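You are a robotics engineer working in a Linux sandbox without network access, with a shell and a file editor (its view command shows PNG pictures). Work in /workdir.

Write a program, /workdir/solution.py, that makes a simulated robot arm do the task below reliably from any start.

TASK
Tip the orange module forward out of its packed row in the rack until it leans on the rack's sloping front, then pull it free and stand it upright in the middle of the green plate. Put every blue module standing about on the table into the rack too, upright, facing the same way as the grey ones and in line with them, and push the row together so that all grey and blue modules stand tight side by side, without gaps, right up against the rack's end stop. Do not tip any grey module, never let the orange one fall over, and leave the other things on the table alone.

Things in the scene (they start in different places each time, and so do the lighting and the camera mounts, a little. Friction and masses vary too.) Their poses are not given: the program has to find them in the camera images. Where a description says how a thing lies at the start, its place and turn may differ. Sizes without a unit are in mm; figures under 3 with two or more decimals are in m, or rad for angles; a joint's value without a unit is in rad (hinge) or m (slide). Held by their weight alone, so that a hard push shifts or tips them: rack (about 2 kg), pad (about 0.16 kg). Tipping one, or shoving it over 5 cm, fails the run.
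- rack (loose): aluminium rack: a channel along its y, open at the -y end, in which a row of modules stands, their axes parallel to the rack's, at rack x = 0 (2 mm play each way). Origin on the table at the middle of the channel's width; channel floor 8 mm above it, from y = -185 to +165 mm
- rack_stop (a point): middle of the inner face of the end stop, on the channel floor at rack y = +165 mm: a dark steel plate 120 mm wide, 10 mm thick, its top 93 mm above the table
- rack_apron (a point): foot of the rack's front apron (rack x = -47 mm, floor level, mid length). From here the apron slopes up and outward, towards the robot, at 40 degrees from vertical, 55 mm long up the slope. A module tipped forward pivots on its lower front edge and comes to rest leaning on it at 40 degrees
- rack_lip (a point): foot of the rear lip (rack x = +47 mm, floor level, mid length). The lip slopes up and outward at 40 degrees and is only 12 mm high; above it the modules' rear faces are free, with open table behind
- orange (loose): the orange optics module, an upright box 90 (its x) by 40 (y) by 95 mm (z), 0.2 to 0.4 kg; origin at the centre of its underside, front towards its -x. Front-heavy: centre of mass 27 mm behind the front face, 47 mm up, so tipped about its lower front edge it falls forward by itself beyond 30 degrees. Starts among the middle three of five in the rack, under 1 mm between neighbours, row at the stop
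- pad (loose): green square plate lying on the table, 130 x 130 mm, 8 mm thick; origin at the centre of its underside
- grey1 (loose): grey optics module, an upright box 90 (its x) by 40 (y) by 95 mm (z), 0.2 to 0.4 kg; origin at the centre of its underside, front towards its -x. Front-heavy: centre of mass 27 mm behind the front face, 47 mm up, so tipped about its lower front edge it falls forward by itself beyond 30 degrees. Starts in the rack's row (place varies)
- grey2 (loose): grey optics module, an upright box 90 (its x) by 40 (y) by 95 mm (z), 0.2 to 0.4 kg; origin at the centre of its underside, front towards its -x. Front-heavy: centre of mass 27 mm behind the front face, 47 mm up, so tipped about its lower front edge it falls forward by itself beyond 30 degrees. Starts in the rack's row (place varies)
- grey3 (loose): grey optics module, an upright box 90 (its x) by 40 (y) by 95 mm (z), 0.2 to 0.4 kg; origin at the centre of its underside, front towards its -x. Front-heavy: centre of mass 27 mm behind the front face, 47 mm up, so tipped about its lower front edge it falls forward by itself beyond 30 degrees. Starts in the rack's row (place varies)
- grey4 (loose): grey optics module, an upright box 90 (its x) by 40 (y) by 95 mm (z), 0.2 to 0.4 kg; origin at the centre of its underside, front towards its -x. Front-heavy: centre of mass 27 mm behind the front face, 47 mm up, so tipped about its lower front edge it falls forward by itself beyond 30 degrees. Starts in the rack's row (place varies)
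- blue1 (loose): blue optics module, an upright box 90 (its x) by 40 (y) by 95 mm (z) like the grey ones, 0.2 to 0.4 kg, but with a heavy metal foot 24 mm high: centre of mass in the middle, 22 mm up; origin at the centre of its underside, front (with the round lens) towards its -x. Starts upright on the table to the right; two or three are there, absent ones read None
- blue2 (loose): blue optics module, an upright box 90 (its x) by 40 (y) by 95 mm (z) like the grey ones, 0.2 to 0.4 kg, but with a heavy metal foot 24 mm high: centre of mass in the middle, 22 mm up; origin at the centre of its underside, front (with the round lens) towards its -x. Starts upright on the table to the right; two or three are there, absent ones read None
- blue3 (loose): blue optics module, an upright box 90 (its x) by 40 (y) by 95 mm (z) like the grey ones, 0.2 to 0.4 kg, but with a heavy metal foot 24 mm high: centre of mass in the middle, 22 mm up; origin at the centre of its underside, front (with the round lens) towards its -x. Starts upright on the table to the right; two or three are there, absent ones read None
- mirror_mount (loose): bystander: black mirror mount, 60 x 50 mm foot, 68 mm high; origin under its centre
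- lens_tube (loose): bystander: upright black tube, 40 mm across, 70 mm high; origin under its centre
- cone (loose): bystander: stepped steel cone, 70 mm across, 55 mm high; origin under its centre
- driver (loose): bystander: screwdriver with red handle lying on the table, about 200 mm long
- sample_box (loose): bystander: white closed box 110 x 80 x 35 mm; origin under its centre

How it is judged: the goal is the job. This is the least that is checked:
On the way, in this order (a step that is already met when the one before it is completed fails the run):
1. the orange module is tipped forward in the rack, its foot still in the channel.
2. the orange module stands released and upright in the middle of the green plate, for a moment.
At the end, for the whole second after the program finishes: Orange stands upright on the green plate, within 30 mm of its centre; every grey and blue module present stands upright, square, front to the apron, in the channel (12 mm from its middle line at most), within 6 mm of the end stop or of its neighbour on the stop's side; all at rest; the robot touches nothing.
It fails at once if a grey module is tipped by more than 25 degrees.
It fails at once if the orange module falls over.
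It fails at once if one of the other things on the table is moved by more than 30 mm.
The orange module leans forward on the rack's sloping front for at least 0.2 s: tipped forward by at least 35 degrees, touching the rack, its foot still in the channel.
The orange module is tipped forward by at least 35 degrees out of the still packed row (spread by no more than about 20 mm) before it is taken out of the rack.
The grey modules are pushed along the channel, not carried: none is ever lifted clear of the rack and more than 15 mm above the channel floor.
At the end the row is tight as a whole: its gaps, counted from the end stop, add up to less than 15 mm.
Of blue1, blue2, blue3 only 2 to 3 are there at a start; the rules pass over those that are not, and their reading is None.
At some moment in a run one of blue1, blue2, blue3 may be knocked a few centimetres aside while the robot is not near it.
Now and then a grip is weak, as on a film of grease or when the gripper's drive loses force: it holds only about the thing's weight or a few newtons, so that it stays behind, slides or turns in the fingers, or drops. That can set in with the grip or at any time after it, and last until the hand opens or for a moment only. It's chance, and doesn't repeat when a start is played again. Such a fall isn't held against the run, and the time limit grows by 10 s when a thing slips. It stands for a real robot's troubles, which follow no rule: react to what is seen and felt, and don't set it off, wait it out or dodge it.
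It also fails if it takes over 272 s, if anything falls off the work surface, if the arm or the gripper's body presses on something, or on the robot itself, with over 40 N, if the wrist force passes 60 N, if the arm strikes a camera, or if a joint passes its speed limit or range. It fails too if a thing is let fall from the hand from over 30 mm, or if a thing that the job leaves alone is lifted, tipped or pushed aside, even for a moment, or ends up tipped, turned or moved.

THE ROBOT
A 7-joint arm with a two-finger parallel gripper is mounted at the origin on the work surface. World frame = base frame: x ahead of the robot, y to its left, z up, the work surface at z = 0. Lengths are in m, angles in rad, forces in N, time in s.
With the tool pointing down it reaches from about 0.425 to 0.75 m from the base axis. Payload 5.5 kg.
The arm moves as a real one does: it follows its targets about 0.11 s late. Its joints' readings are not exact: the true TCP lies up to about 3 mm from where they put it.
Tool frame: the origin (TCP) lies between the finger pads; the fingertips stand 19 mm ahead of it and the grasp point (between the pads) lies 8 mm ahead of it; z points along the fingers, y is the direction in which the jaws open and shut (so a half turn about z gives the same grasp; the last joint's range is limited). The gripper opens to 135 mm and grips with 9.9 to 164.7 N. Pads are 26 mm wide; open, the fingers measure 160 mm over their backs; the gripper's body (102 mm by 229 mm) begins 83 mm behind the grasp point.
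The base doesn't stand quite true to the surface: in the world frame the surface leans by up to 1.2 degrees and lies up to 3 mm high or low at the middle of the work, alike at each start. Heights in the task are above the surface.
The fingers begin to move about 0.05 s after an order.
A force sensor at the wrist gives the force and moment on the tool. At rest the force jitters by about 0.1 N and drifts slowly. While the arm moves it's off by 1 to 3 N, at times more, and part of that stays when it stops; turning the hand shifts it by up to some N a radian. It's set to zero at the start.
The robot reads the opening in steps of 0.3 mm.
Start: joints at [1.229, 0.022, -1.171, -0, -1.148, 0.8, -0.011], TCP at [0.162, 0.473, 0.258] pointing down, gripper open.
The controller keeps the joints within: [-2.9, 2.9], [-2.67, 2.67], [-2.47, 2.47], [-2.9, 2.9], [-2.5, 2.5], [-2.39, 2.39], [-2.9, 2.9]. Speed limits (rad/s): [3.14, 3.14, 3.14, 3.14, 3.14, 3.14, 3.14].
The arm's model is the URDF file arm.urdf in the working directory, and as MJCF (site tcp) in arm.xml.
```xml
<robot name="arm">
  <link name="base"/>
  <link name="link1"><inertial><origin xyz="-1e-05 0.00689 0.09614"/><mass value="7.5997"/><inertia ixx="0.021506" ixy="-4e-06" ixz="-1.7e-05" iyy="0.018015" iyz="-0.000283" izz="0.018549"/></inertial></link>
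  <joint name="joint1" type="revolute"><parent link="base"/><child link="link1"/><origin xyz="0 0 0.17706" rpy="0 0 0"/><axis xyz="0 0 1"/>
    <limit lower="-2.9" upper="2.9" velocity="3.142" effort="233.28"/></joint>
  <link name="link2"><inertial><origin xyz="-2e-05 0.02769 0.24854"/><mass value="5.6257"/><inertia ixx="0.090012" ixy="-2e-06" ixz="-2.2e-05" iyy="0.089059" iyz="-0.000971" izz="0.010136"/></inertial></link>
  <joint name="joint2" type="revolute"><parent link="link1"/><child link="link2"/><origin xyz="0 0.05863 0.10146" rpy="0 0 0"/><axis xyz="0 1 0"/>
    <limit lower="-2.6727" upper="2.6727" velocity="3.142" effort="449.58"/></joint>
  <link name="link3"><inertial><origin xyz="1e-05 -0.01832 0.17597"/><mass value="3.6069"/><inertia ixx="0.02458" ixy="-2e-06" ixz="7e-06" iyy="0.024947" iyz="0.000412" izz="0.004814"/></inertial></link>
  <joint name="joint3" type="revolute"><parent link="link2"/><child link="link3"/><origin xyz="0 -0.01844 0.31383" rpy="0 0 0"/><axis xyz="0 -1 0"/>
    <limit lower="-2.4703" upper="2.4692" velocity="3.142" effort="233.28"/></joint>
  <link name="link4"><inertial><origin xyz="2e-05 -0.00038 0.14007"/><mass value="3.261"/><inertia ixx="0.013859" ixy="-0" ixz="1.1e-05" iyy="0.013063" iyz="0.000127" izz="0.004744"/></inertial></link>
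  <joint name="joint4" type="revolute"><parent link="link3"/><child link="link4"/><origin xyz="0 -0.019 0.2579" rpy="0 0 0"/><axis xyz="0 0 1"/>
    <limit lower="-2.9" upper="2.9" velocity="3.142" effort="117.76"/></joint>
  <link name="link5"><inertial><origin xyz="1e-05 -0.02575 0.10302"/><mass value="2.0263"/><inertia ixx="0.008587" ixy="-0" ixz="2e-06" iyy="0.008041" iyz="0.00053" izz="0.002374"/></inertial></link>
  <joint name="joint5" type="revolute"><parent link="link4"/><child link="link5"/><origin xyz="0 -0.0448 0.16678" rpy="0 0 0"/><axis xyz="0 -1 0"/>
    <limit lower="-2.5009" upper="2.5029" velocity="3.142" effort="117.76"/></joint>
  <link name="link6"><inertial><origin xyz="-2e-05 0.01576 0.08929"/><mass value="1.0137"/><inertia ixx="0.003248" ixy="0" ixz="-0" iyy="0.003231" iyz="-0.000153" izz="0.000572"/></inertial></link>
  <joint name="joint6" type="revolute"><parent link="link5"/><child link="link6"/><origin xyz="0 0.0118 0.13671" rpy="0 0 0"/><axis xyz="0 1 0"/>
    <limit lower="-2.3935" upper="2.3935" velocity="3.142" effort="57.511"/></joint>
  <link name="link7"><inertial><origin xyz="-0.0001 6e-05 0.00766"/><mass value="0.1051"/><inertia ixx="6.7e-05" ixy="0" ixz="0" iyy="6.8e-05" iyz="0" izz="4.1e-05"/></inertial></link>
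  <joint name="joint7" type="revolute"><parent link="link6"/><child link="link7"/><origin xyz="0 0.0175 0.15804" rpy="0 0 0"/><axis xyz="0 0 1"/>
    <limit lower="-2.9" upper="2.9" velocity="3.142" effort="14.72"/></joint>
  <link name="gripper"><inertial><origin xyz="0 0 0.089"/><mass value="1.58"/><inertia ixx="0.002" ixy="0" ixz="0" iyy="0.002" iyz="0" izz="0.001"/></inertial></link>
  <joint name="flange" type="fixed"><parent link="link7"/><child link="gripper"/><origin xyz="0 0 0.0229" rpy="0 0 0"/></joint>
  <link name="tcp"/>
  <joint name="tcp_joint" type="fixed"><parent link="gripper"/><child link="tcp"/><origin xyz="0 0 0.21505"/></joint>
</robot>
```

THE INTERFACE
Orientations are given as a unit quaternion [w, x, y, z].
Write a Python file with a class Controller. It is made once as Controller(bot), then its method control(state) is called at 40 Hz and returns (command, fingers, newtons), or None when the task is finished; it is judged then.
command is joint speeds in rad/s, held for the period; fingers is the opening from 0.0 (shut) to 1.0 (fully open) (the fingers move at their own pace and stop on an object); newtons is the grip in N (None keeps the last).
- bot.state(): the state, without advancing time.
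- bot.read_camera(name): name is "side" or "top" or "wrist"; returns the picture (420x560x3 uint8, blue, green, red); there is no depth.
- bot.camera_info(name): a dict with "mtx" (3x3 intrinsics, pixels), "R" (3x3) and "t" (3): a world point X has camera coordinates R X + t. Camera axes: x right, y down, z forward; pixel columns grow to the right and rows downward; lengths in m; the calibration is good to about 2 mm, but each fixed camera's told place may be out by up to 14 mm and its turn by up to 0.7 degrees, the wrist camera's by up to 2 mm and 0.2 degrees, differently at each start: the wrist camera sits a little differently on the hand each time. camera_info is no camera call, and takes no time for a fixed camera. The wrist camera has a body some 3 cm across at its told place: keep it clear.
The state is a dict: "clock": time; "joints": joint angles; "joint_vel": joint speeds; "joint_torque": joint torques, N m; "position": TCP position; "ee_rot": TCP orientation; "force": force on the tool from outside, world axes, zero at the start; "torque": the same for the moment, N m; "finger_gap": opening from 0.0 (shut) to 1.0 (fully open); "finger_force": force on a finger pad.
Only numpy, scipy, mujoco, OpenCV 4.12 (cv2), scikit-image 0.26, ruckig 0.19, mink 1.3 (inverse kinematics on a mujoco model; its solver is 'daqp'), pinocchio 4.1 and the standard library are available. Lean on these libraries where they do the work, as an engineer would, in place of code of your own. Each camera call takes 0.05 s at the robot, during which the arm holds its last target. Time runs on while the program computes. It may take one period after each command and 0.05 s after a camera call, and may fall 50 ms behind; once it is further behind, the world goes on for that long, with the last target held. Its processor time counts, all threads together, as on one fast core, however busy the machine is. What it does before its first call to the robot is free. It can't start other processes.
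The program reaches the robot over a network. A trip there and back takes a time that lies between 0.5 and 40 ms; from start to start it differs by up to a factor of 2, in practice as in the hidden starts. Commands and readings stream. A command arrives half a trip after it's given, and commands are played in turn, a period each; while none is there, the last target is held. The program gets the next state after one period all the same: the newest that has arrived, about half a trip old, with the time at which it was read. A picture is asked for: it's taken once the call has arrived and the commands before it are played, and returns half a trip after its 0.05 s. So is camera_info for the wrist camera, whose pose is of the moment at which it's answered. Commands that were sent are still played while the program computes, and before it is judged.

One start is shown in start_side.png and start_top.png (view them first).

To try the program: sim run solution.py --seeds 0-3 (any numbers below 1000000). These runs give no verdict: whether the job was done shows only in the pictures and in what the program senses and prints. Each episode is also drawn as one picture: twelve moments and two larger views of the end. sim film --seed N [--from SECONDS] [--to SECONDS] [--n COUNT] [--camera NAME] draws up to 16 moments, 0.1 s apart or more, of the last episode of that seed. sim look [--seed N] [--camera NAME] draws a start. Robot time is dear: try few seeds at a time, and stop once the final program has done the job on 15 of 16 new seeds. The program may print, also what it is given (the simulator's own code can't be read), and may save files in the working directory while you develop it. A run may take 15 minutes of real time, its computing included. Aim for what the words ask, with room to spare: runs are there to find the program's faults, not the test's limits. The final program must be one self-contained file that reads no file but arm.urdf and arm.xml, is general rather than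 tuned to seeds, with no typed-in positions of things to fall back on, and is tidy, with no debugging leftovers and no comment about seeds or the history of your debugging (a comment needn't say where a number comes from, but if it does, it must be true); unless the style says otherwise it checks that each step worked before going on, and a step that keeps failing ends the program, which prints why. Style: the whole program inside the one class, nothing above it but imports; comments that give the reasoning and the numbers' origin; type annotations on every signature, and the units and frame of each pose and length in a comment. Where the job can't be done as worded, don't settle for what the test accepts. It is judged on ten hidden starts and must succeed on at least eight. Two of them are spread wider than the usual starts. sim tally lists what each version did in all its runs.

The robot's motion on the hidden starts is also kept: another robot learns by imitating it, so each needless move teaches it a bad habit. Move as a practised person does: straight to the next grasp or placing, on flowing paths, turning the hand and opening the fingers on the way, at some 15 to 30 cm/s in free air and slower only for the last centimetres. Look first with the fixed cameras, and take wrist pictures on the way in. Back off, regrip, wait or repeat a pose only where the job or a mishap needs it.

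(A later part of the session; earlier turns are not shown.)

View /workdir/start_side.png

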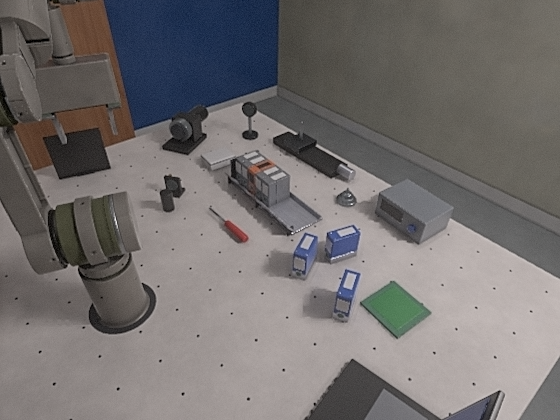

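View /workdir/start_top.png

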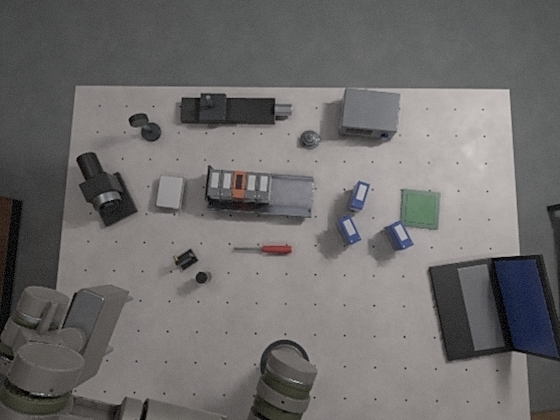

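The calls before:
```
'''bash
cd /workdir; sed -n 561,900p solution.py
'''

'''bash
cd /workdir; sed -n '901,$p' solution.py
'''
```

```text
        wrist = self._place(tool, [0, 0, -0.396]) - [0, 0, 0.279]
        twist = np.arctan2(hand[1], hand[0]) - hand[3]  # about the angle of joint 7
        # The hand does not lean outwards: the instruments round the work are not measured.
        if (not 0.18 < np.hypot(*wrist[:2]) < np.hypot(*hand[:2]) + 0.08 or np.linalg.norm(wrist) > 0.85
                or abs(twist) > 2.7 - 0.6 * abs(hand[4]) or abs(hand[4]) > 1.1):
            return False
        inner = width / 2 + self.SPARE
        finger = self._lattice([-0.013, inner, -0.075], [0.013, inner + 0.0125, self.TIP])
        body = self._lattice([-0.051, -0.115, -0.135], [0.051, 0.115, -0.075])
        camera = self._lattice(self.mount[:3, 3] - 0.02, self.mount[:3, 3] + 0.02)
        points = np.vstack([finger, finger * [1, -1, 1], body, camera])
        return self._room(name, self._place(tool, points)) > 0.002

    def _room(self, name: str, points: np.ndarray) -> float:
        """Least distance (m) from points to the table, rack, plate and other modules."""
        low, high = self._corners(0.0)[[0, -1]]
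        boxes = [(pose, low, high) for other, pose in self.modules.items() if other != name]
        boxes.append((self.plate, [-0.065, -0.065, -0.008], [0.065, 0.065, 0]))
        if self.row is not None:
            # Row frame: the stop's face is at y = 0.02 and the open end at -0.33.
            end = self.end - self.SIZE[1] / 2
            apron = self.row @ self._pose([-0.047, 0, 0], [0, -self.LEAN, 0])
            boxes += [(self.row, [-0.045, end, 0], [0.045, 0.03, 0.095]),
                      (self.row, [-0.06, -0.33, -0.008], [0.06, 0.03, 0]),
                      (self.row, [0.047, -0.33, 0], [0.06, 0.03, 0.012]),
                      (apron, [-0.004, -0.33, 0], [0, 0.03, 0.055])]
        room = points[:, 2].min()
        for pose, low, high in boxes:
            local = self._place(np.linalg.inv(pose), points)
            room = min(room, np.linalg.norm(local - np.clip(local, low, high), axis=1).min())
        return room

    def _holding(self, module: np.ndarray, above: float) -> np.ndarray:
        """The hand that has the held module at a pose, raised by above (m)."""
        tool = module @ np.linalg.inv(self.in_hand)
        return self._hand(tool) + [0, 0, above, 0, 0]

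    # ------------------------------------------------------------------ the plate and the row

    def _on_plate(self, module: np.ndarray) -> bool:
        """Whether a module stands in the middle of the plate."""
        return self._upright(module) and self._apart(module, self.plate) < 0.01

    def _slot(self, y: float) -> np.ndarray:
        """Pose of a module on the channel's middle line at y (m, row frame)."""
        return self.row @ self._pose([0, y, 0], [0, 0, 0])

    def _in_row(self, module: np.ndarray) -> np.ndarray:
        """A module's origin in the row frame, m."""
        return self._place(np.linalg.inv(self.row), module[:3, 3])

    def _row_count(self) -> int:
        """Modules in the finished part of the row: four grey ones and the seated blue."""
        return 4 + sum(name != "orange" for name in self.done)

    def _in_slot(self, module: np.ndarray) -> bool:
        """Whether a module, upright or leaning, has its foot between the grey ones."""
        x, y, z = self._in_row(module)
        return bool(abs(x) < 0.03 and self.end < y < 0 and z < 0.05)

    def _in_channel(self, module: np.ndarray) -> bool:
        """Whether a module stands in the channel, facing the apron."""
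        x, y, z = self._in_row(module)
        return bool(self._upright(module) and abs(x) < 0.008 and -0.32 < y < 0.01
                    and abs(z) < 0.007 and module[:3, 0] @ self.row[:3, 0] > np.cos(0.12))

    # ------------------------------------------------------------------ motion

    def _start(self, path: Callable[[float], np.ndarray], speed: float) -> None:
        """Adds a stroke along path, hands for 0 to 1, to the ones under way."""
        hands = np.array([path(s) for s in np.linspace(0, 1, 5)])
        steps = np.diff(hands, axis=0)
        # A radian counts as 0.16 m, so that the hand turns at 1.75 rad/s at most.
        length = max(np.linalg.norm(steps[:, :3], axis=1).sum(),
                     0.16 * np.linalg.norm(steps[:, 3:], axis=1).sum(), 1e-5)
        request = ruckig.InputParameter(1)
        request.current_position, request.target_position = [0.0], [1.0]
        request.max_velocity = [speed / length]
        request.max_acceleration = [0.8 / length]  # m/s^2: under a tenth of a module's weight
        request.max_jerk = [5.0 / length]
        progress = ruckig.Trajectory(1)
        ruckig.Ruckig(1).calculate(request, progress)
        self.moves.append(self.Move(self.time, progress, lambda s: path(s) - hands[-1]))
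        self.goal = self.goal + hands[-1] - hands[0]

    def _commanded(self) -> np.ndarray:
        """The hand that the strokes under way add up to now."""
        return self.goal + sum(move.path(move.progress.at_time(self.time - move.start)[0][0])
                               for move in self.moves)

    def _go(self, hand: np.ndarray, speed: float = FAST, lead: float = 0.0) -> Iterator[None]:
        """Straight to a hand. Returns lead (s) early, so the next stroke rounds the corner."""
        origin, step = self.goal.copy(), hand - self.goal
        self._start(lambda s: origin + s * step, speed)
        yield from self._until(lead)

    def _travel(self, hand: np.ndarray, opening: float, lead: float) -> Iterator[None]:
        """To a hand above the scene; the fingers move to opening (m) once they are clear."""
        if self.goal[2] < 0.15:
            yield from self._withdraw()
        yield from self._go(hand, lead=np.inf)
        while self.moves and self._tool(self.state)[2, 3] < 0.13:
            yield from self._tick()
        self.opening = opening
        yield from self._until(lead)

    def _swoop(self, hand: np.ndarray, grace: float, lead: float) -> Iterator[None]:
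        """Down to a hand from roughly above it. The sideways correction is over by the
        time, grace (s) into the descent, that the hand or its load is among the modules."""
        yield from self._go(np.r_[hand[:2], self.goal[2], hand[3:]], lead=grace)
        yield from self._go(hand, 0.22, lead)

    def _feel(self, direction: np.ndarray, travel: float, speed: float) -> Iterator[None]:
        """Creeps up to travel (m) along a unit vector; returns whether the force against
        it rose by 3 N, and if so takes the pressure off again. The speed (m/s) must be
        low: the arm is stiff, some 15 N/mm, and stops 0.2 s late."""
        idle = np.median(self.forces, axis=0)
        yield from self._go(self.goal + np.r_[travel * direction, 0, 0], speed, lead=np.inf)
        while self.moves:
            yield from self._tick()
            # Two readings in a row, as a single one may be a jolt.
            if all((idle - self.forces[k]) @ direction > 3.0 for k in (-1, -2)):
                self.goal, self.moves = self._commanded(), []
                ahead = (self.goal[:3] - self._tool(self.state)[:3, 3]) @ direction
                self.goal[:3] -= ahead * direction
                return True
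        return False

    def _until(self, lead: float) -> Iterator[None]:
        """Until no stroke has more than lead (s) left."""
        while any(m.start + m.progress.duration - self.time > lead for m in self.moves):
            yield from self._tick()

    def _wait(self, seconds: float) -> Iterator[None]:
        for _ in range(round(seconds / self.PERIOD)):
            yield from self._tick()

    def _rest(self) -> Iterator[None]:
        """Lets the strokes run out and the arm, 0.11 s behind them, catch up."""
        while self.moves:
            yield
        for _ in range(6):
            yield

    def _tick(self) -> Iterator[None]:
        """One period, watching for a lost module and for an unplanned contact."""
        yield
        if self.held is not None and self._gap() < self.held.width - 0.012:
            self.modules[self.held.name] = self._tool(self.state) @ self.in_hand
            self.lost.add(self.held.name)
            self.goal, self.moves, self.held = self._commanded(), [], None
            raise self.Mishap("it slipped out of the fingers")
        if np.linalg.norm(self.forces[-1]) > 35:
            self.goal, self.moves = self._hand(self._tool(self.state)), []
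            for _ in range(8):
                yield
            raise self.Mishap("the hand ran into something")

    def _gap(self) -> float:
        """Between the pads, m."""
        return self.state["finger_gap"] * self.OPENING

    # ------------------------------------------------------------------ what the pictures tell

    def _survey(self) -> None:
        """Rough places of everything, from the top camera."""
        view = self._look("top")
        orange = self._standing(view, "orange", self.AHEAD + [0, 0, self.FLOOR], self.REACH)
        blues = self._standing(view, "blue", self.AHEAD, self.REACH)
        plate = self._find_plate(view, self.AHEAD, self.REACH)
        if plate is None:
            plate = self._find_plate(self._look("side"), self.AHEAD, self.REACH)
        if not orange or len(blues) < 2 or plate is None:
            raise self.Mishap("the top camera does not show the modules and the plate")
        self.plate = plate
        self.modules["orange"] = orange[0]
        for number, pose in enumerate(blues, 1):
            self.modules[f"blue{number}"] = pose

    def _find_plate(self, view: Controller.View, around: np.ndarray, radius: float) -> np.ndarray | None:
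        """Pose of the plate, if the view shows the whole square (glare may take its rim)."""
        green = self._green(view, around, radius)
        if green is None:
            return None
        (x, y), sides, angle = cv2.minAreaRect(green)
        if min(sides) < 0.09 or np.ptp(sides) > 0.025:
            return None
        return self._pose([x, y, self.FLOOR], [0, 0, np.radians((angle + 45) % 90 - 45)])

    def _read_row(self, view: Controller.View) -> None:
        """Measures the orange module and the packed row; the line through the five
        labels gives the channel's direction far better than any one label."""
        guess = self.modules["orange"]
        seen = self._standing(view, "orange", guess[:3, 3], 0.1)
        if not seen:
            self.lost.add("orange")
            raise self.Mishap("it is not standing where it was last seen")
        orange = self.modules["orange"] = seen[0]
        if self.row is not None:
            return
        greys = [pose for pose in self._labelled(view, orange, 0.16)
                 if abs((pose[:3, 3] - orange[:3, 3]) @ orange[:3, 0]) < 0.01]
        if len(greys) != 4:
            raise self.Mishap(f"{len(greys)} grey modules are seen beside it")
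        points = np.array([pose[:3, 3] for pose in (orange, *greys)])
        middle = points.mean(axis=0)
        along = np.linalg.svd(points[:, :2] - middle[:2])[2][0]
        along *= np.sign(along @ orange[:2, 1])
        first = middle + np.r_[along, 0] * ((points - middle)[:, :2] @ along).max()
        self.row = self._pose(first, [0, 0, np.arctan2(-along[0], along[1])])
        self.modules["orange"] = self._slot(self._in_row(orange)[1])
        self.end = min(self._in_row(pose)[1] for pose in greys)
        # The wrist camera is the more exact: its difference corrects all the top one saw.
        self.top_shift[:2] = (orange - guess)[:2, 3]
        self.plate[:3, 3] += self.top_shift
        for name, pose in self.modules.items():
            if name != "orange":
                pose[:3, 3] += self.top_shift
                self.homes.append(pose[:3, 3].copy())

    def _read_standing(self, view: Controller.View, colour: str, around: np.ndarray) -> list[str]:
        """Measures the loose upright modules of a colour near a pose, which may have been
        knocked by up to 12 cm. Returns the names of those it cannot make out."""
        names = [name for name, pose in self.modules.items()
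                 if self._colour(name) == colour and self._upright(pose) and name not in self.lost]
        unseen = [name for name in names
                  if name not in self.done and self._apart(self.modules[name], around) < 0.16]
        seen = self._standing(view, colour, np.r_[around[:2, 3], self.FLOOR / 2], 0.2)
        apart = np.array([[self._apart(self.modules[name], pose) for pose in seen] for name in names])
        for i, k in zip(*linear_sum_assignment(apart.reshape(len(names), len(seen)))):
            if apart[i, k] < 0.12 and names[i] in unseen:
                self.modules[names[i]] = seen[k]
                unseen.remove(names[i])
        for name in list(unseen):  # a finger or the picture's edge cuts its label
            pose, match = self._fit(view, colour, self.modules[name], "upright", 14)
            if match < 0.7:
                pose = self._recognise(view, name, upright=True)
            if pose is not None and self._apart(pose, self.modules[name]) < 0.12:
                self.modules[name] = pose
                unseen.remove(name)
        return unseen

    def _read_row_end(self, view: Controller.View) -> float:
        """y (m, row frame) of the row's last module. The row frame is moved onto the
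        modules seen: the same camera measures the held one, so its errors then cancel."""
        held = view.tool @ self.in_hand
        seen = [self._in_row(pose) for pose in self._labelled(view, self._slot(self.end), 0.13)
                if np.linalg.norm(pose[:3, 3] - held[:3, 3]) > 0.03]
        seen = np.array([point for point in seen if abs(point[0]) < 0.008 and abs(point[2]) < 0.008])
        if len(seen) == 0:
            return self.end
        shift = np.median(seen, axis=0)
        moved = seen[:, 1].min() - self.end
        shift[1] = moved if abs(moved) < 0.006 else 0.0  # more than that is no camera error
        self.row[:3, 3] += self.row[:3, :3] @ shift
        return self.end + min(moved - shift[1], 0.0)

    def _read_held(self, view: Controller.View, name: str) -> None:
        """Measures how the module sits in the fingers. If it is not as it was gripped,
        tries the ways in which it can slide and turn between flat pads."""
        colour, mask = self._colour(name), self._mask(view, name)
        score, seen = self._scored_fit(view, colour, mask, view.tool @ self.in_hand, "held")
        if score < 1.55:
            guesses = [view.tool @ self._pose([x, 0, z], [0, turn, 0]) @ self.in_hand
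                       for x, z, turn in itertools.product(np.linspace(-0.024, 0.024, 7),
                                                           np.linspace(-0.012, 0.036, 5),
                                                           np.radians(np.linspace(-50, 50, 11)))]
            guesses.sort(key=lambda pose: -self._overlap(mask, self._draw(view, colour, pose)))
            other_score, other = max((self._scored_fit(view, colour, mask, guess, "held")
                                      for guess in guesses[:6]), key=lambda fit: fit[0])
            if other_score > score + 0.15:
                score, seen = other_score, other
        if score > 1.3:
            in_hand = np.linalg.inv(view.tool) @ seen
            slid = np.linalg.norm((in_hand - self.in_hand) @ [0, 0, self.SIZE[2] / 2, 1])
            if slid > 0.008:
                print(f"{name} has slipped by {slid * 1e3:.0f} mm in the fingers")
            self.in_hand = in_hand

    def _scored_fit(self, view: Controller.View, colour: str, mask: np.ndarray,
                    guess: np.ndarray, freedom: str) -> tuple[float, np.ndarray]:
        """Score and pose of the fit from a guess. The score adds the share of edges matched
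        to the overlap with the colour's mask, so 2 is perfect."""
        pose, match = self._fit(view, colour, guess, freedom, 14)
        return match + self._overlap(mask, self._draw(view, colour, pose)), pose

    def _read_plate(self, view: Controller.View) -> np.ndarray:
        """Corrects the plate's centre and returns the correction (m, x and y). Part of it
        is hidden, so it is moved just as far as it takes to cover all the green seen."""
        green = self._green(view, self.plate[:3, 3], 0.13)
        if green is None:
            return np.zeros(2)
        local = (green - self.plate[:2, 3]) @ self.plate[:2, :2]
        bounds = [local.max(axis=0) - self.PLATE / 2, local.min(axis=0) + self.PLATE / 2]
        shift = self.plate[:2, :2] @ np.clip(0.0, *np.sort(bounds, axis=0))
        if np.ptp(local, axis=0).max() > 1.2 * self.PLATE:  # then not all of it is plate
            return np.zeros(2)
        self.plate[:2, 3] += shift
        return shift

    def _blob(self, view: Controller.View, name: str) -> np.ndarray | None:
        """Mask of the module-sized patch of its colour nearest to where it was lost."""
        mask = self._mask(view, name)
        joined = cv2.morphologyEx(mask, cv2.MORPH_CLOSE, np.ones((5, 5), np.uint8))
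        count, index, stats, _ = cv2.connectedComponentsWithStats(joined)
        blobs = []
        for k in np.flatnonzero(stats[1:count, cv2.CC_STAT_AREA] > 60) + 1:
            blob = np.uint8(index == k)
            if name == "orange" and (cv2.mean(view.contrast["yellow"], blob)[0]
                                     < 0.1 * cv2.mean(view.contrast["orange"], blob)[0]):
                continue  # red, not orange: the screwdriver's handle
            place = self._under(view, self._middle(blob), 0.04)
            pixel = np.linalg.norm(place - view.camera[:3, 3]) / view.mtx[0, 0]  # m
            # Between half its smallest face and a little more than its widest outline.
            if 0.0014 < blob.sum() * pixel ** 2 < 0.016 and np.linalg.norm(place) < 0.9:
                blobs.append((np.linalg.norm(place[:2] - self.modules[name][:2, 3]), blob & mask))
        return min(blobs, key=lambda blob: blob[0])[1] if blobs else None

    def _recognise(self, view: Controller.View, name: str, upright: bool = False) -> np.ndarray | None:
        """Pose of a module that may stand or, unless upright, lie or lean in any direction:
        each way is drawn over its patch of colour, and the likeliest are fitted to its edges."""
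        blob = self._blob(view, name)
        if blob is None:
            return None
        colour, middle = self._colour(name), self._pose([0, 0, -self.SIZE[2] / 2], [0, 0, 0])
        rests = [np.zeros(3)]
        if not upright:
            rests += [np.radians(angle) * axis for angle in (-90, -45, 45, 90) for axis in np.eye(3)[:2]]
        guesses, pixel = [], self._middle(blob)
        for rest, yaw in itertools.product(rests, np.radians(np.arange(0, 360, 15))):
            pose = self._pose([0, 0, 0], [0, 0, yaw]) @ self._pose([0, 0, 0], rest) @ middle
            height = -self._lowest(pose)
            target = self._under(view, pixel, height)
            pose[:3, 3] += target
            for _ in range(3 if upright else 1):  # lines up the middles of the visible parts
                if (drawn := self._draw(view, colour, pose)).any():
                    pose[:3, 3] += target - self._under(view, self._middle(drawn), height)
            guesses.append(pose)
        guesses.sort(key=lambda pose: -self._overlap(blob, self._draw(view, colour, pose)))
        fits = [self._scored_fit(view, colour, blob, guess, "upright" if upright else "free")
```

```text
                for guess in guesses[:4 if upright else 16]]
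        # A box has the same outline either way up, so the labels have the casting vote.
        score, pose = max(fits, key=lambda fit: fit[0] + 0.25 * self._label_vote(view, colour, fit[1]))
        return pose if score > 1.3 else None

    def _label_vote(self, view: Controller.View, colour: str, pose: np.ndarray) -> int:
        """For each label that a module at a pose would show: 1 if it is there, -1 if not."""
        contrast, vote = view.contrast[self._shade(colour)], 0
        for centre, u, v in (self.TOP_LABEL, self.FRONT_LABEL):
            sight = self._place(np.linalg.inv(pose), view.camera[:3, 3]) - centre
            facing = sight @ np.cross(u, v) / np.linalg.norm(sight) / np.linalg.norm(np.cross(u, v))
            # Two points on the label, and two beyond its ends.
            points = self._place(pose, centre + np.outer([-0.5, 0.5, -1.2, 1.2], u))
            pixels = np.float32([self._project(view, points)])
            if facing > 0.08 and cv2.remap(view.usable, pixels, None, cv2.INTER_NEAREST).all():
                levels = cv2.remap(contrast, pixels, None, cv2.INTER_LINEAR)[0]
                vote += 1 if levels[2:].mean() - levels[:2].mean() > 15 else -1
        return vote

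    def _standing(self, view: Controller.View, colour: str, around: np.ndarray,
                  radius: float) -> list[np.ndarray]:
        """Poses of the upright modules of a colour near a point at their underside's
        height, best match first. Of the two ways round a label, the right one has the
        outline in place and its colour ahead of the label. The pose is then taken from
        the label alone, since brightness is sharper than colour in these cameras."""
        shade, found = self._shade(colour), []
        for centre, yaw in self._labels(view, shade, around, radius):
            ways = [self._under_label(centre, yaw + turn) for turn in (0, np.pi)]
            ahead = self._project(view, np.array([self._place(way, [-0.035, 0, 0.095]) for way in ways]))
            tints = cv2.remap(view.contrast[colour], np.float32([ahead]), None, cv2.INTER_LINEAR)[0]
            if tints.max() > 20:  # grey levels: a grey module has about 10, a pale blue one 30
                matches = [self._fit(view, colour, way, "upright", 5)[1] for way in ways]
                best = np.argmax(matches + tints / tints.max())
                if matches[best] > 0.3:
                    found.append((matches[best], self._fit(view, shade, ways[best], "upright", 5)[0]))
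        return [pose for _, pose in sorted(found, key=lambda fit: -fit[0])]

    def _labelled(self, view: Controller.View, like: np.ndarray, radius: float) -> list[np.ndarray]:
        """Poses of the white-labelled modules near the pose like and facing its way."""
        found = []
        for centre, yaw in self._labels(view, "white", like[:3, 3], radius):
            if abs(np.sin(yaw - self._yaw(like))) < 0.2:
                pose, match = self._fit(view, "white", self._under_label(centre, self._yaw(like)), "upright", 5)
                if match > 0.7:
                    found.append(pose)
        return found

    def _under_label(self, centre: np.ndarray, yaw: float) -> np.ndarray:
        """Pose of the upright module whose top label is at centre (m)."""
        return self._pose(centre, [0, 0, yaw]) @ self._pose(-self.TOP_LABEL[0], [0, 0, 0])

    # ------------------------------------------------------------------ image processing

    def _look(self, camera: str) -> Controller.View:
        """Takes a picture; the arm may be moving."""
        before = self.bot.state()
        image = self.bot.read_camera(camera)
        after = self.bot.state()
        # The picture dates from the start of the call's 0.05 s.
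        share = np.clip(1 - 0.05 / max(after["clock"] - before["clock"], 0.05), 0, 1)
        hands = [self._tool(before), self._tool(after)]
        tool = mink.SE3.from_matrix(hands[0]).interpolate(mink.SE3.from_matrix(hands[1]), share).as_matrix()
        usable = np.ones(image.shape[:2], np.uint8)
        if camera == "wrist":
            mtx, pose = self.wrist_mtx, tool @ self.mount
        else:
            info = self.bot.camera_info(camera)
            mtx, pose = np.array(info["mtx"]), self._camera(info)
            pose[:3, 3] += self.top_shift * (camera == "top")
        # The bright, nearly grey pixels are mostly table: they give the colour of the light.
        sample = image[::8, ::8].reshape(-1, 3) + 1.0
        grey = (np.ptp(sample, axis=1) < 0.15 * sample[:, 1]) & (sample[:, 1] >= np.median(sample[:, 1]))
        cast = np.median(sample[grey] / sample[grey, 1:2], axis=0) if grey.any() else np.ones(3)
        blue, green, red = (channel / np.float32(level) for channel, level in zip(cv2.split(image), cast))
        contrast = {"orange": red - blue, "blue": blue - red, "yellow": green - blue,
                    "green": green - np.maximum(red, blue), "white": -red, "black": red}
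        view = self.View(contrast, usable, mtx, pose, tool)
        if camera == "wrist":
            usable[356:] = 0  # the gripper's body fills the bottom of the picture
            inner = after["finger_gap"] * self.OPENING / 2 - 0.002
            finger = np.array([[x, inner + y, z] for x in (-0.015, 0.015)
                               for y, z in ((0, 0.021), (0.016, 0.021), (0, -0.075), (0.026, -0.075))])
            for side in (1, -1):
                outline = self._project(view, self._place(tool, finger * [1, side, 1]))
                cv2.fillConvexPoly(usable, cv2.convexHull(np.int32(outline)), 0)
        return view

    def _plan_view(self, view: Controller.View, colour: str, centre: np.ndarray,
                   radius: float) -> np.ndarray:
        """The level plane through centre (m) seen from straight above, x across and y
        down, out to radius (m). What cannot be seen is NaN."""
        to_camera = np.linalg.inv(view.camera)[:3]
        plane = np.array([[self.CELL, 0, centre[0] - radius], [0, self.CELL, centre[1] - radius],
                          [0, 0, centre[2]], [0, 0, 1]])
        image = np.where(view.usable, view.contrast[colour], np.float32(np.nan))
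        size = round(2 * radius / self.CELL)
        return cv2.warpPerspective(image, view.mtx @ to_camera @ plane, (size, size),
                                   flags=cv2.WARP_INVERSE_MAP | cv2.INTER_LINEAR, borderValue=np.nan)

    def _labels(self, view: Controller.View, shade: str, around: np.ndarray,
                radius: float) -> list[tuple[np.ndarray, float]]:
        """Centres (m) and directions of the top labels of modules standing near around.
        A label is a patch of the right size at any of ten thresholds, whatever the light."""
        centre = around + [0, 0, self.SIZE[2]]
        plan = self._plan_view(view, shade, centre, radius)
        if np.isnan(plan).all():
            return []
        patches: list[tuple[float, np.ndarray, float]] = []
        for level in np.linspace(np.nanmin(plan), np.nanmax(plan), 12)[1:-1]:
            mask = np.uint8(~(plan > level))  # a label cut by the unseen merges with it
            for contour in cv2.findContours(mask, cv2.RETR_LIST, cv2.CHAIN_APPROX_SIMPLE)[0]:
                area = cv2.contourArea(contour, oriented=True) * -self.CELL ** 2
                if 5e-4 < area < 15e-4:
                    middle, sides, angle = cv2.minAreaRect(contour)
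                    width, length = np.sort(sides) * self.CELL
                    error = max(abs(length - 0.049), abs(width - 0.021))
                    if error < 0.006 and area > 0.7 * length * width:
                        point = centre + np.r_[np.array(middle) * self.CELL - radius, 0]
                        patches.append((error, point, np.radians(angle + 90 * (sides[0] < sides[1]))))
        labels: list[tuple[np.ndarray, float]] = []
        for _, point, yaw in sorted(patches, key=lambda patch: patch[0]):
            if all(np.linalg.norm(point - other) > 0.015 for other, _ in labels):
                labels.append((point, yaw))
        return labels

    def _green(self, view: Controller.View, around: np.ndarray, radius: float) -> np.ndarray | None:
        """Outline (m, x and y) of what is seen of the plate within radius (m), if anything."""
        centre = np.r_[around[:2], self.FLOOR]
        plan = self._plan_view(view, "green", centre, radius)
        # The table stays under 5 grey levels of green; the plate has 13 on its dull rim
        # and 40 in the middle, which glare can bring down to 15.
        mask = cv2.morphologyEx(np.uint8(plan > 6), cv2.MORPH_OPEN, np.ones((3, 3), np.uint8))
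        contours = cv2.findContours(mask, cv2.RETR_EXTERNAL, cv2.CHAIN_APPROX_SIMPLE)[0]
        pieces = sorted((np.float32(centre[:2] + contour[:, 0] * self.CELL - radius)
                         for contour in contours), key=cv2.contourArea, reverse=True)
        if not pieces or cv2.contourArea(pieces[0]) < 0.1 * self.PLATE ** 2:
            return None
        # A module on or before the plate can cut it in two.
        return np.vstack([piece for piece in pieces if cv2.contourArea(piece) > 0.02 * self.PLATE ** 2
                          and np.linalg.norm(piece.mean(axis=0) - pieces[0].mean(axis=0)) < self.PLATE])

    def _mask(self, view: Controller.View, name: str) -> np.ndarray:
        """Pixels of a module's colour, less those of the others known to have it."""
        colour = self._colour(name)
        # Relative to the brightness, so that parts in shadow count too.
        mask = np.uint8(view.contrast[colour] > 0.16 * view.contrast["black"] + 6) & view.usable
        for other, pose in self.modules.items():
            if other != name and self._colour(other) == colour:
                outline = self._project(view, self._place(pose, self._corners(0.0) * [1.08, 1.18, 1.03]))
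                cv2.fillConvexPoly(mask, cv2.convexHull(np.int32(outline)), 0)
        return mask

    def _draw(self, view: Controller.View, colour: str, pose: np.ndarray) -> np.ndarray:
        """The pixels that a module at a pose would colour."""
        def fill(points: np.ndarray, value: int) -> None:
            outline = np.int32(np.round(self._project(view, self._place(pose, points))))
            cv2.fillConvexPoly(drawn, cv2.convexHull(outline), value)

        drawn = np.zeros_like(view.usable)
        eye = self._place(np.linalg.inv(pose), view.camera[:3, 3])
        foot = self.FOOT * (colour == "blue")
        fill(self._corners(foot), 1)
        if colour == "blue" and eye[2] < foot:
            fill(self._corners(0.0) * [1, 1, foot / self.SIZE[2]], 0)
        for (centre, u, v), shown in ((self.TOP_LABEL, eye[2] > self.SIZE[2]),
                                      (self.FRONT_LABEL, eye[0] < -self.SIZE[0] / 2)):
            if shown:
                fill(centre + np.array([u + v, u - v, -u - v, v - u]), 0)
        return drawn & view.usable

    @staticmethod
    def _overlap(one: np.ndarray, other: np.ndarray) -> float:
        """Intersection over union of two masks."""
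        return cv2.countNonZero(one & other) / max(cv2.countNonZero(one | other), 1)

    @staticmethod
    def _middle(mask: np.ndarray) -> np.ndarray:
        """Centroid of a mask, pixels."""
        left, top, width, height = cv2.boundingRect(mask)
        moments = cv2.moments(mask[top:top + height, left:left + width], binaryImage=True)
        return np.array([moments["m10"], moments["m01"]]) / moments["m00"] + [left, top]

    @staticmethod
    def _under(view: Controller.View, pixel: np.ndarray, height: float) -> np.ndarray:
        """The point (m) at a height that is seen at a pixel."""
        ray = view.camera[:3, :3] @ np.linalg.solve(view.mtx, np.r_[pixel, 1])
        return view.camera[:3, 3] + ray * (height - view.camera[2, 3]) / ray[2]

    def _outline(self, colour: str) -> np.ndarray:
        """Points on a module's edges, in its frame. Each has five vectors: its place (m),
        the edge's direction, the way to the coloured side, its face's normal, and the
        normal of the face across the edge (zero if that face is not of the same colour).
        "white" and "black" stand for the top label alone."""
        faces = [(self.TOP_LABEL, True)]
        if colour in ("orange", "blue"):
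            low, high = self._corners(self.FOOT * (colour == "blue"))[[0, -1]]
            half = np.diag((high - low) / 2 - 0.0004)  # the edges are rounded
            faces.append((self.FRONT_LABEL, True))
            for axis, sign in itertools.product(range(3), (1, -1)):
                if colour == "orange" or (axis, sign) != (2, -1):
                    faces.append(([(low + high) / 2 + sign * half[axis],
                                   sign * half[axis - 2], half[axis - 1]], False))
        points = []
        for (centre, u, v), is_label in faces:
            normal = np.cross(u, v) / np.linalg.norm(np.cross(u, v))
            for out, along in ((u, v), (-u, v), (v, u), (-v, u)):
                outward, length = out / np.linalg.norm(out), np.linalg.norm(along)
                bare = is_label or (colour == "blue" and outward[2] < 0)
                for s in np.linspace(-0.85, 0.85, round(length / 0.0025)):
                    points.append([centre + out + s * along, along / length,
                                   outward if is_label else -outward, normal, outward * (not bare)])
        return np.array(points)

    def _fit(self, view: Controller.View, colour: str, pose: np.ndarray, freedom: str,
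             reach: int) -> tuple[np.ndarray, float]:
        """Moves a module's pose until its edges lie on the picture's, searching reach
        pixels to each side. Returns the pose and the share of the edge points matched.
        freedom says how it may turn: "shift" not at all, "upright" about z, "held" about
        the jaw axis, "free" in any way."""
        axes = {"shift": np.zeros((3, 0)), "upright": np.eye(3)[:, 2:],
                "held": view.tool[:3, 1:2], "free": np.eye(3)}[freedom]
        place, along, inward, normal, across = self.outlines[colour].transpose(1, 0, 2)
        pose, match = pose.copy(), 0.0
        for span in (reach, reach, max(reach // 2, 3), 3, 3):
            sight = self._place(np.linalg.inv(pose), view.camera[:3, 3]) - place
            sight /= np.linalg.norm(sight, axis=1, keepdims=True)
            shown = ((normal * sight).sum(1) > 0.12) & ((across * sight).sum(1) <= 0.02)
            points = self._place(pose, place[shown])
            pixels = self._project(view, points)
            # How each pixel moves with its point, pixels per m.
            slopes = np.stack([self._project(view, points + 1e-4 * e) - pixels for e in np.eye(3)], 2) / 1e-4
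            tangents = np.einsum("nij,nj->ni", slopes, along[shown] @ pose[:3, :3].T)
            length = np.linalg.norm(tangents, axis=1)  # an edge seen end-on counts for little
            normals = tangents[:, ::-1] * [1, -1] / length[:, None]
            gradients = np.einsum("ni,nij->nj", normals, slopes)
            side = np.sign((gradients * (inward[shown] @ pose[:3, :3].T)).sum(1))[:, None]
            offsets, strength = self._edges(view, colour, pixels, normals * side, span)
            seen = strength >= 0
            # Grey levels per pixel. Colour is blurred, but less noisy than brightness.
            edge = strength > (2 if colour in ("orange", "blue") else 4)
            if edge.sum() < 10:
                return pose, 0.0
            match = length[edge & (np.abs(offsets) < 1.5)].sum() / length[seen].sum()
            pivot = points[edge].mean(axis=0)
            gradients, offsets = (gradients * side)[edge], offsets[edge]
            jacobian = np.c_[gradients, np.cross(points[edge] - pivot, gradients) @ axes]
            # Damped, so that what the picture leaves open stays as it was: a step of
            # 2 mm or 0.05 rad weighs like one point that is a pixel out.
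            damping = np.diag(np.r_[[1 / 0.002] * 3, [1 / 0.05] * axes.shape[1]] ** 2)
            step = np.zeros(jacobian.shape[1])
            for scale in (span, span / 3, span / 6):
                weighted = jacobian.T * (length / length.max())[edge] / (1 + ((offsets - jacobian @ step) / scale) ** 2)
                step = np.linalg.solve(weighted @ jacobian + damping, weighted @ offsets)
            pose = self._pose(pivot + step[:3], axes @ step[3:]) @ self._pose(-pivot, [0, 0, 0]) @ pose
        return pose, match

    def _edges(self, view: Controller.View, colour: str, pixels: np.ndarray, normals: np.ndarray,
               span: int) -> tuple[np.ndarray, np.ndarray]:
        """Along each normal, the offset (pixels) and steepness of the best rise in
        contrast within span pixels. The steepness is -1 where the point is hidden."""
        if len(pixels) == 0:
            return np.zeros(0), np.zeros(0)
        steps = np.arange(-span - 2, span + 3)
        grid = np.float32(pixels[:, None] + steps[:, None] * normals[:, None])
        profile = cv2.remap(view.contrast[colour], grid, None, cv2.INTER_LINEAR, borderMode=cv2.BORDER_REPLICATE)
        usable = cv2.remap(view.usable, grid, None, cv2.INTER_NEAREST)
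        rise = (profile[:, 2:] - profile[:, :-2]) / 2 * (usable[:, 2:] & usable[:, :-2])
        best = 1 + np.argmax(rise[:, 1:-1] / (1 + (steps[2:-2] / span) ** 2), axis=1)
        left, peak, right = (rise[np.arange(len(rise)), best + k] for k in (-1, 0, 1))
        fine = np.clip((right - left) / np.maximum(2 * (2 * peak - left - right), 1e-3), -1, 1)
        return steps[best + 1] + fine, np.where(usable[:, span + 2], np.maximum(peak, 0), -1)

    # ------------------------------------------------------------------ geometry

    @staticmethod
    def _pose(position: Any, rotation: Any) -> np.ndarray:
        """Pose from a position (m) and a rotation vector (rad)."""
        pose = np.eye(4)
        pose[:3, :3], pose[:3, 3] = cv2.Rodrigues(np.array(rotation, float))[0], position
        return pose

    @staticmethod
    def _place(pose: np.ndarray, points: Any) -> np.ndarray:
        """Points (m) given in a pose's own frame, in the frame that the pose is in."""
        return np.asarray(points) @ pose[:3, :3].T + pose[:3, 3]

    @staticmethod
    def _lattice(low: Any, high: Any) -> np.ndarray:
        """Points that fill a box between two corners (m), at most 15 mm apart."""
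        lines = [np.linspace(a, b, 2 + int((b - a) / 0.015)) for a, b in zip(low, high)]
        return np.stack(np.meshgrid(*lines), axis=-1).reshape(-1, 3)

    @staticmethod
    def _yaw(pose: np.ndarray) -> float:
        return float(np.arctan2(pose[1, 0], pose[0, 0]))

    @staticmethod
    def _upright(module: np.ndarray) -> bool:
        return bool(module[2, 2] > np.cos(np.radians(6)))

    @staticmethod
    def _apart(one: np.ndarray, other: np.ndarray) -> float:
        """Level distance between two poses, m."""
        return float(np.linalg.norm(one[:2, 3] - other[:2, 3]))

    @staticmethod
    def _colour(name: str) -> str:
        return name.rstrip("0123456789")

    @staticmethod
    def _shade(colour: str) -> str:
        """Of the labels on a module of a colour."""
        return "black" if colour == "orange" else "white"

    def _corners(self, bottom: float) -> np.ndarray:
        """Corners (m, module frame) of the module above a height, lowest first."""
        x, y, z = self.SIZE
        return np.array(list(itertools.product((-x / 2, x / 2), (-y / 2, y / 2), (bottom, z))))

    def _lowest(self, module: np.ndarray) -> float:
        """Height of a module's lowest corner, m."""
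        return float(self._place(module, self._corners(0.0))[:, 2].min())

    def _tipped(self, module: np.ndarray, angle: float) -> np.ndarray:
        """A module's pose after tipping forward about its lower front edge."""
        edge = np.array([-self.SIZE[0] / 2, 0, 0])
        return module @ self._pose(edge, [0, -angle, 0]) @ self._pose(-edge, [0, 0, 0])

    def _project(self, view: Controller.View, points: np.ndarray) -> np.ndarray:
        """Pixels at which points (m) appear."""
        rays = (points - view.camera[:3, 3]) @ view.camera[:3, :3] @ view.mtx.T
        return rays[..., :2] / rays[..., 2:]

    def _camera(self, info: dict[str, Any]) -> np.ndarray:
        """Pose of a camera from its calibration."""
        to_camera = np.eye(4)
        to_camera[:3, :3], to_camera[:3, 3] = info["R"], info["t"]
        return self.to_table @ np.linalg.inv(to_camera)

    def _tool(self, state: dict[str, Any]) -> np.ndarray:
        """Pose of the TCP in a state."""
        rotation = Rotation.from_quat(np.roll(state["ee_rot"], -1)).as_rotvec()
        return self.to_table @ self._pose(state["position"], rotation)

    def _tool_at(self, hand: np.ndarray) -> np.ndarray:
        """Pose of the TCP for a hand."""
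        return self._pose(hand[:3], [0, 0, hand[3]]) @ self._pose([0, 0, 0], [0, np.pi - hand[4], 0])

    @staticmethod
    def _hand(tool: np.ndarray) -> np.ndarray:
        """The hand for a TCP pose, its yaw within half a turn of joint 7's middle."""
        bearing = np.arctan2(tool[1, 3], tool[0, 3])
        yaw = bearing + (np.arctan2(-tool[0, 1], tool[1, 1]) - bearing + np.pi) % (2 * np.pi) - np.pi
        tilt = np.arctan2(tool[:2, 2] @ [np.cos(yaw), np.sin(yaw)], -tool[2, 2])
        return np.r_[tool[:3, 3], yaw, tilt]

    def _backed(self, hand: np.ndarray, distance: float) -> np.ndarray:
        """A hand drawn back along its fingers by distance (m)."""
        return np.r_[self._place(self._tool_at(hand), [0, 0, -distance]), hand[3:]]
```

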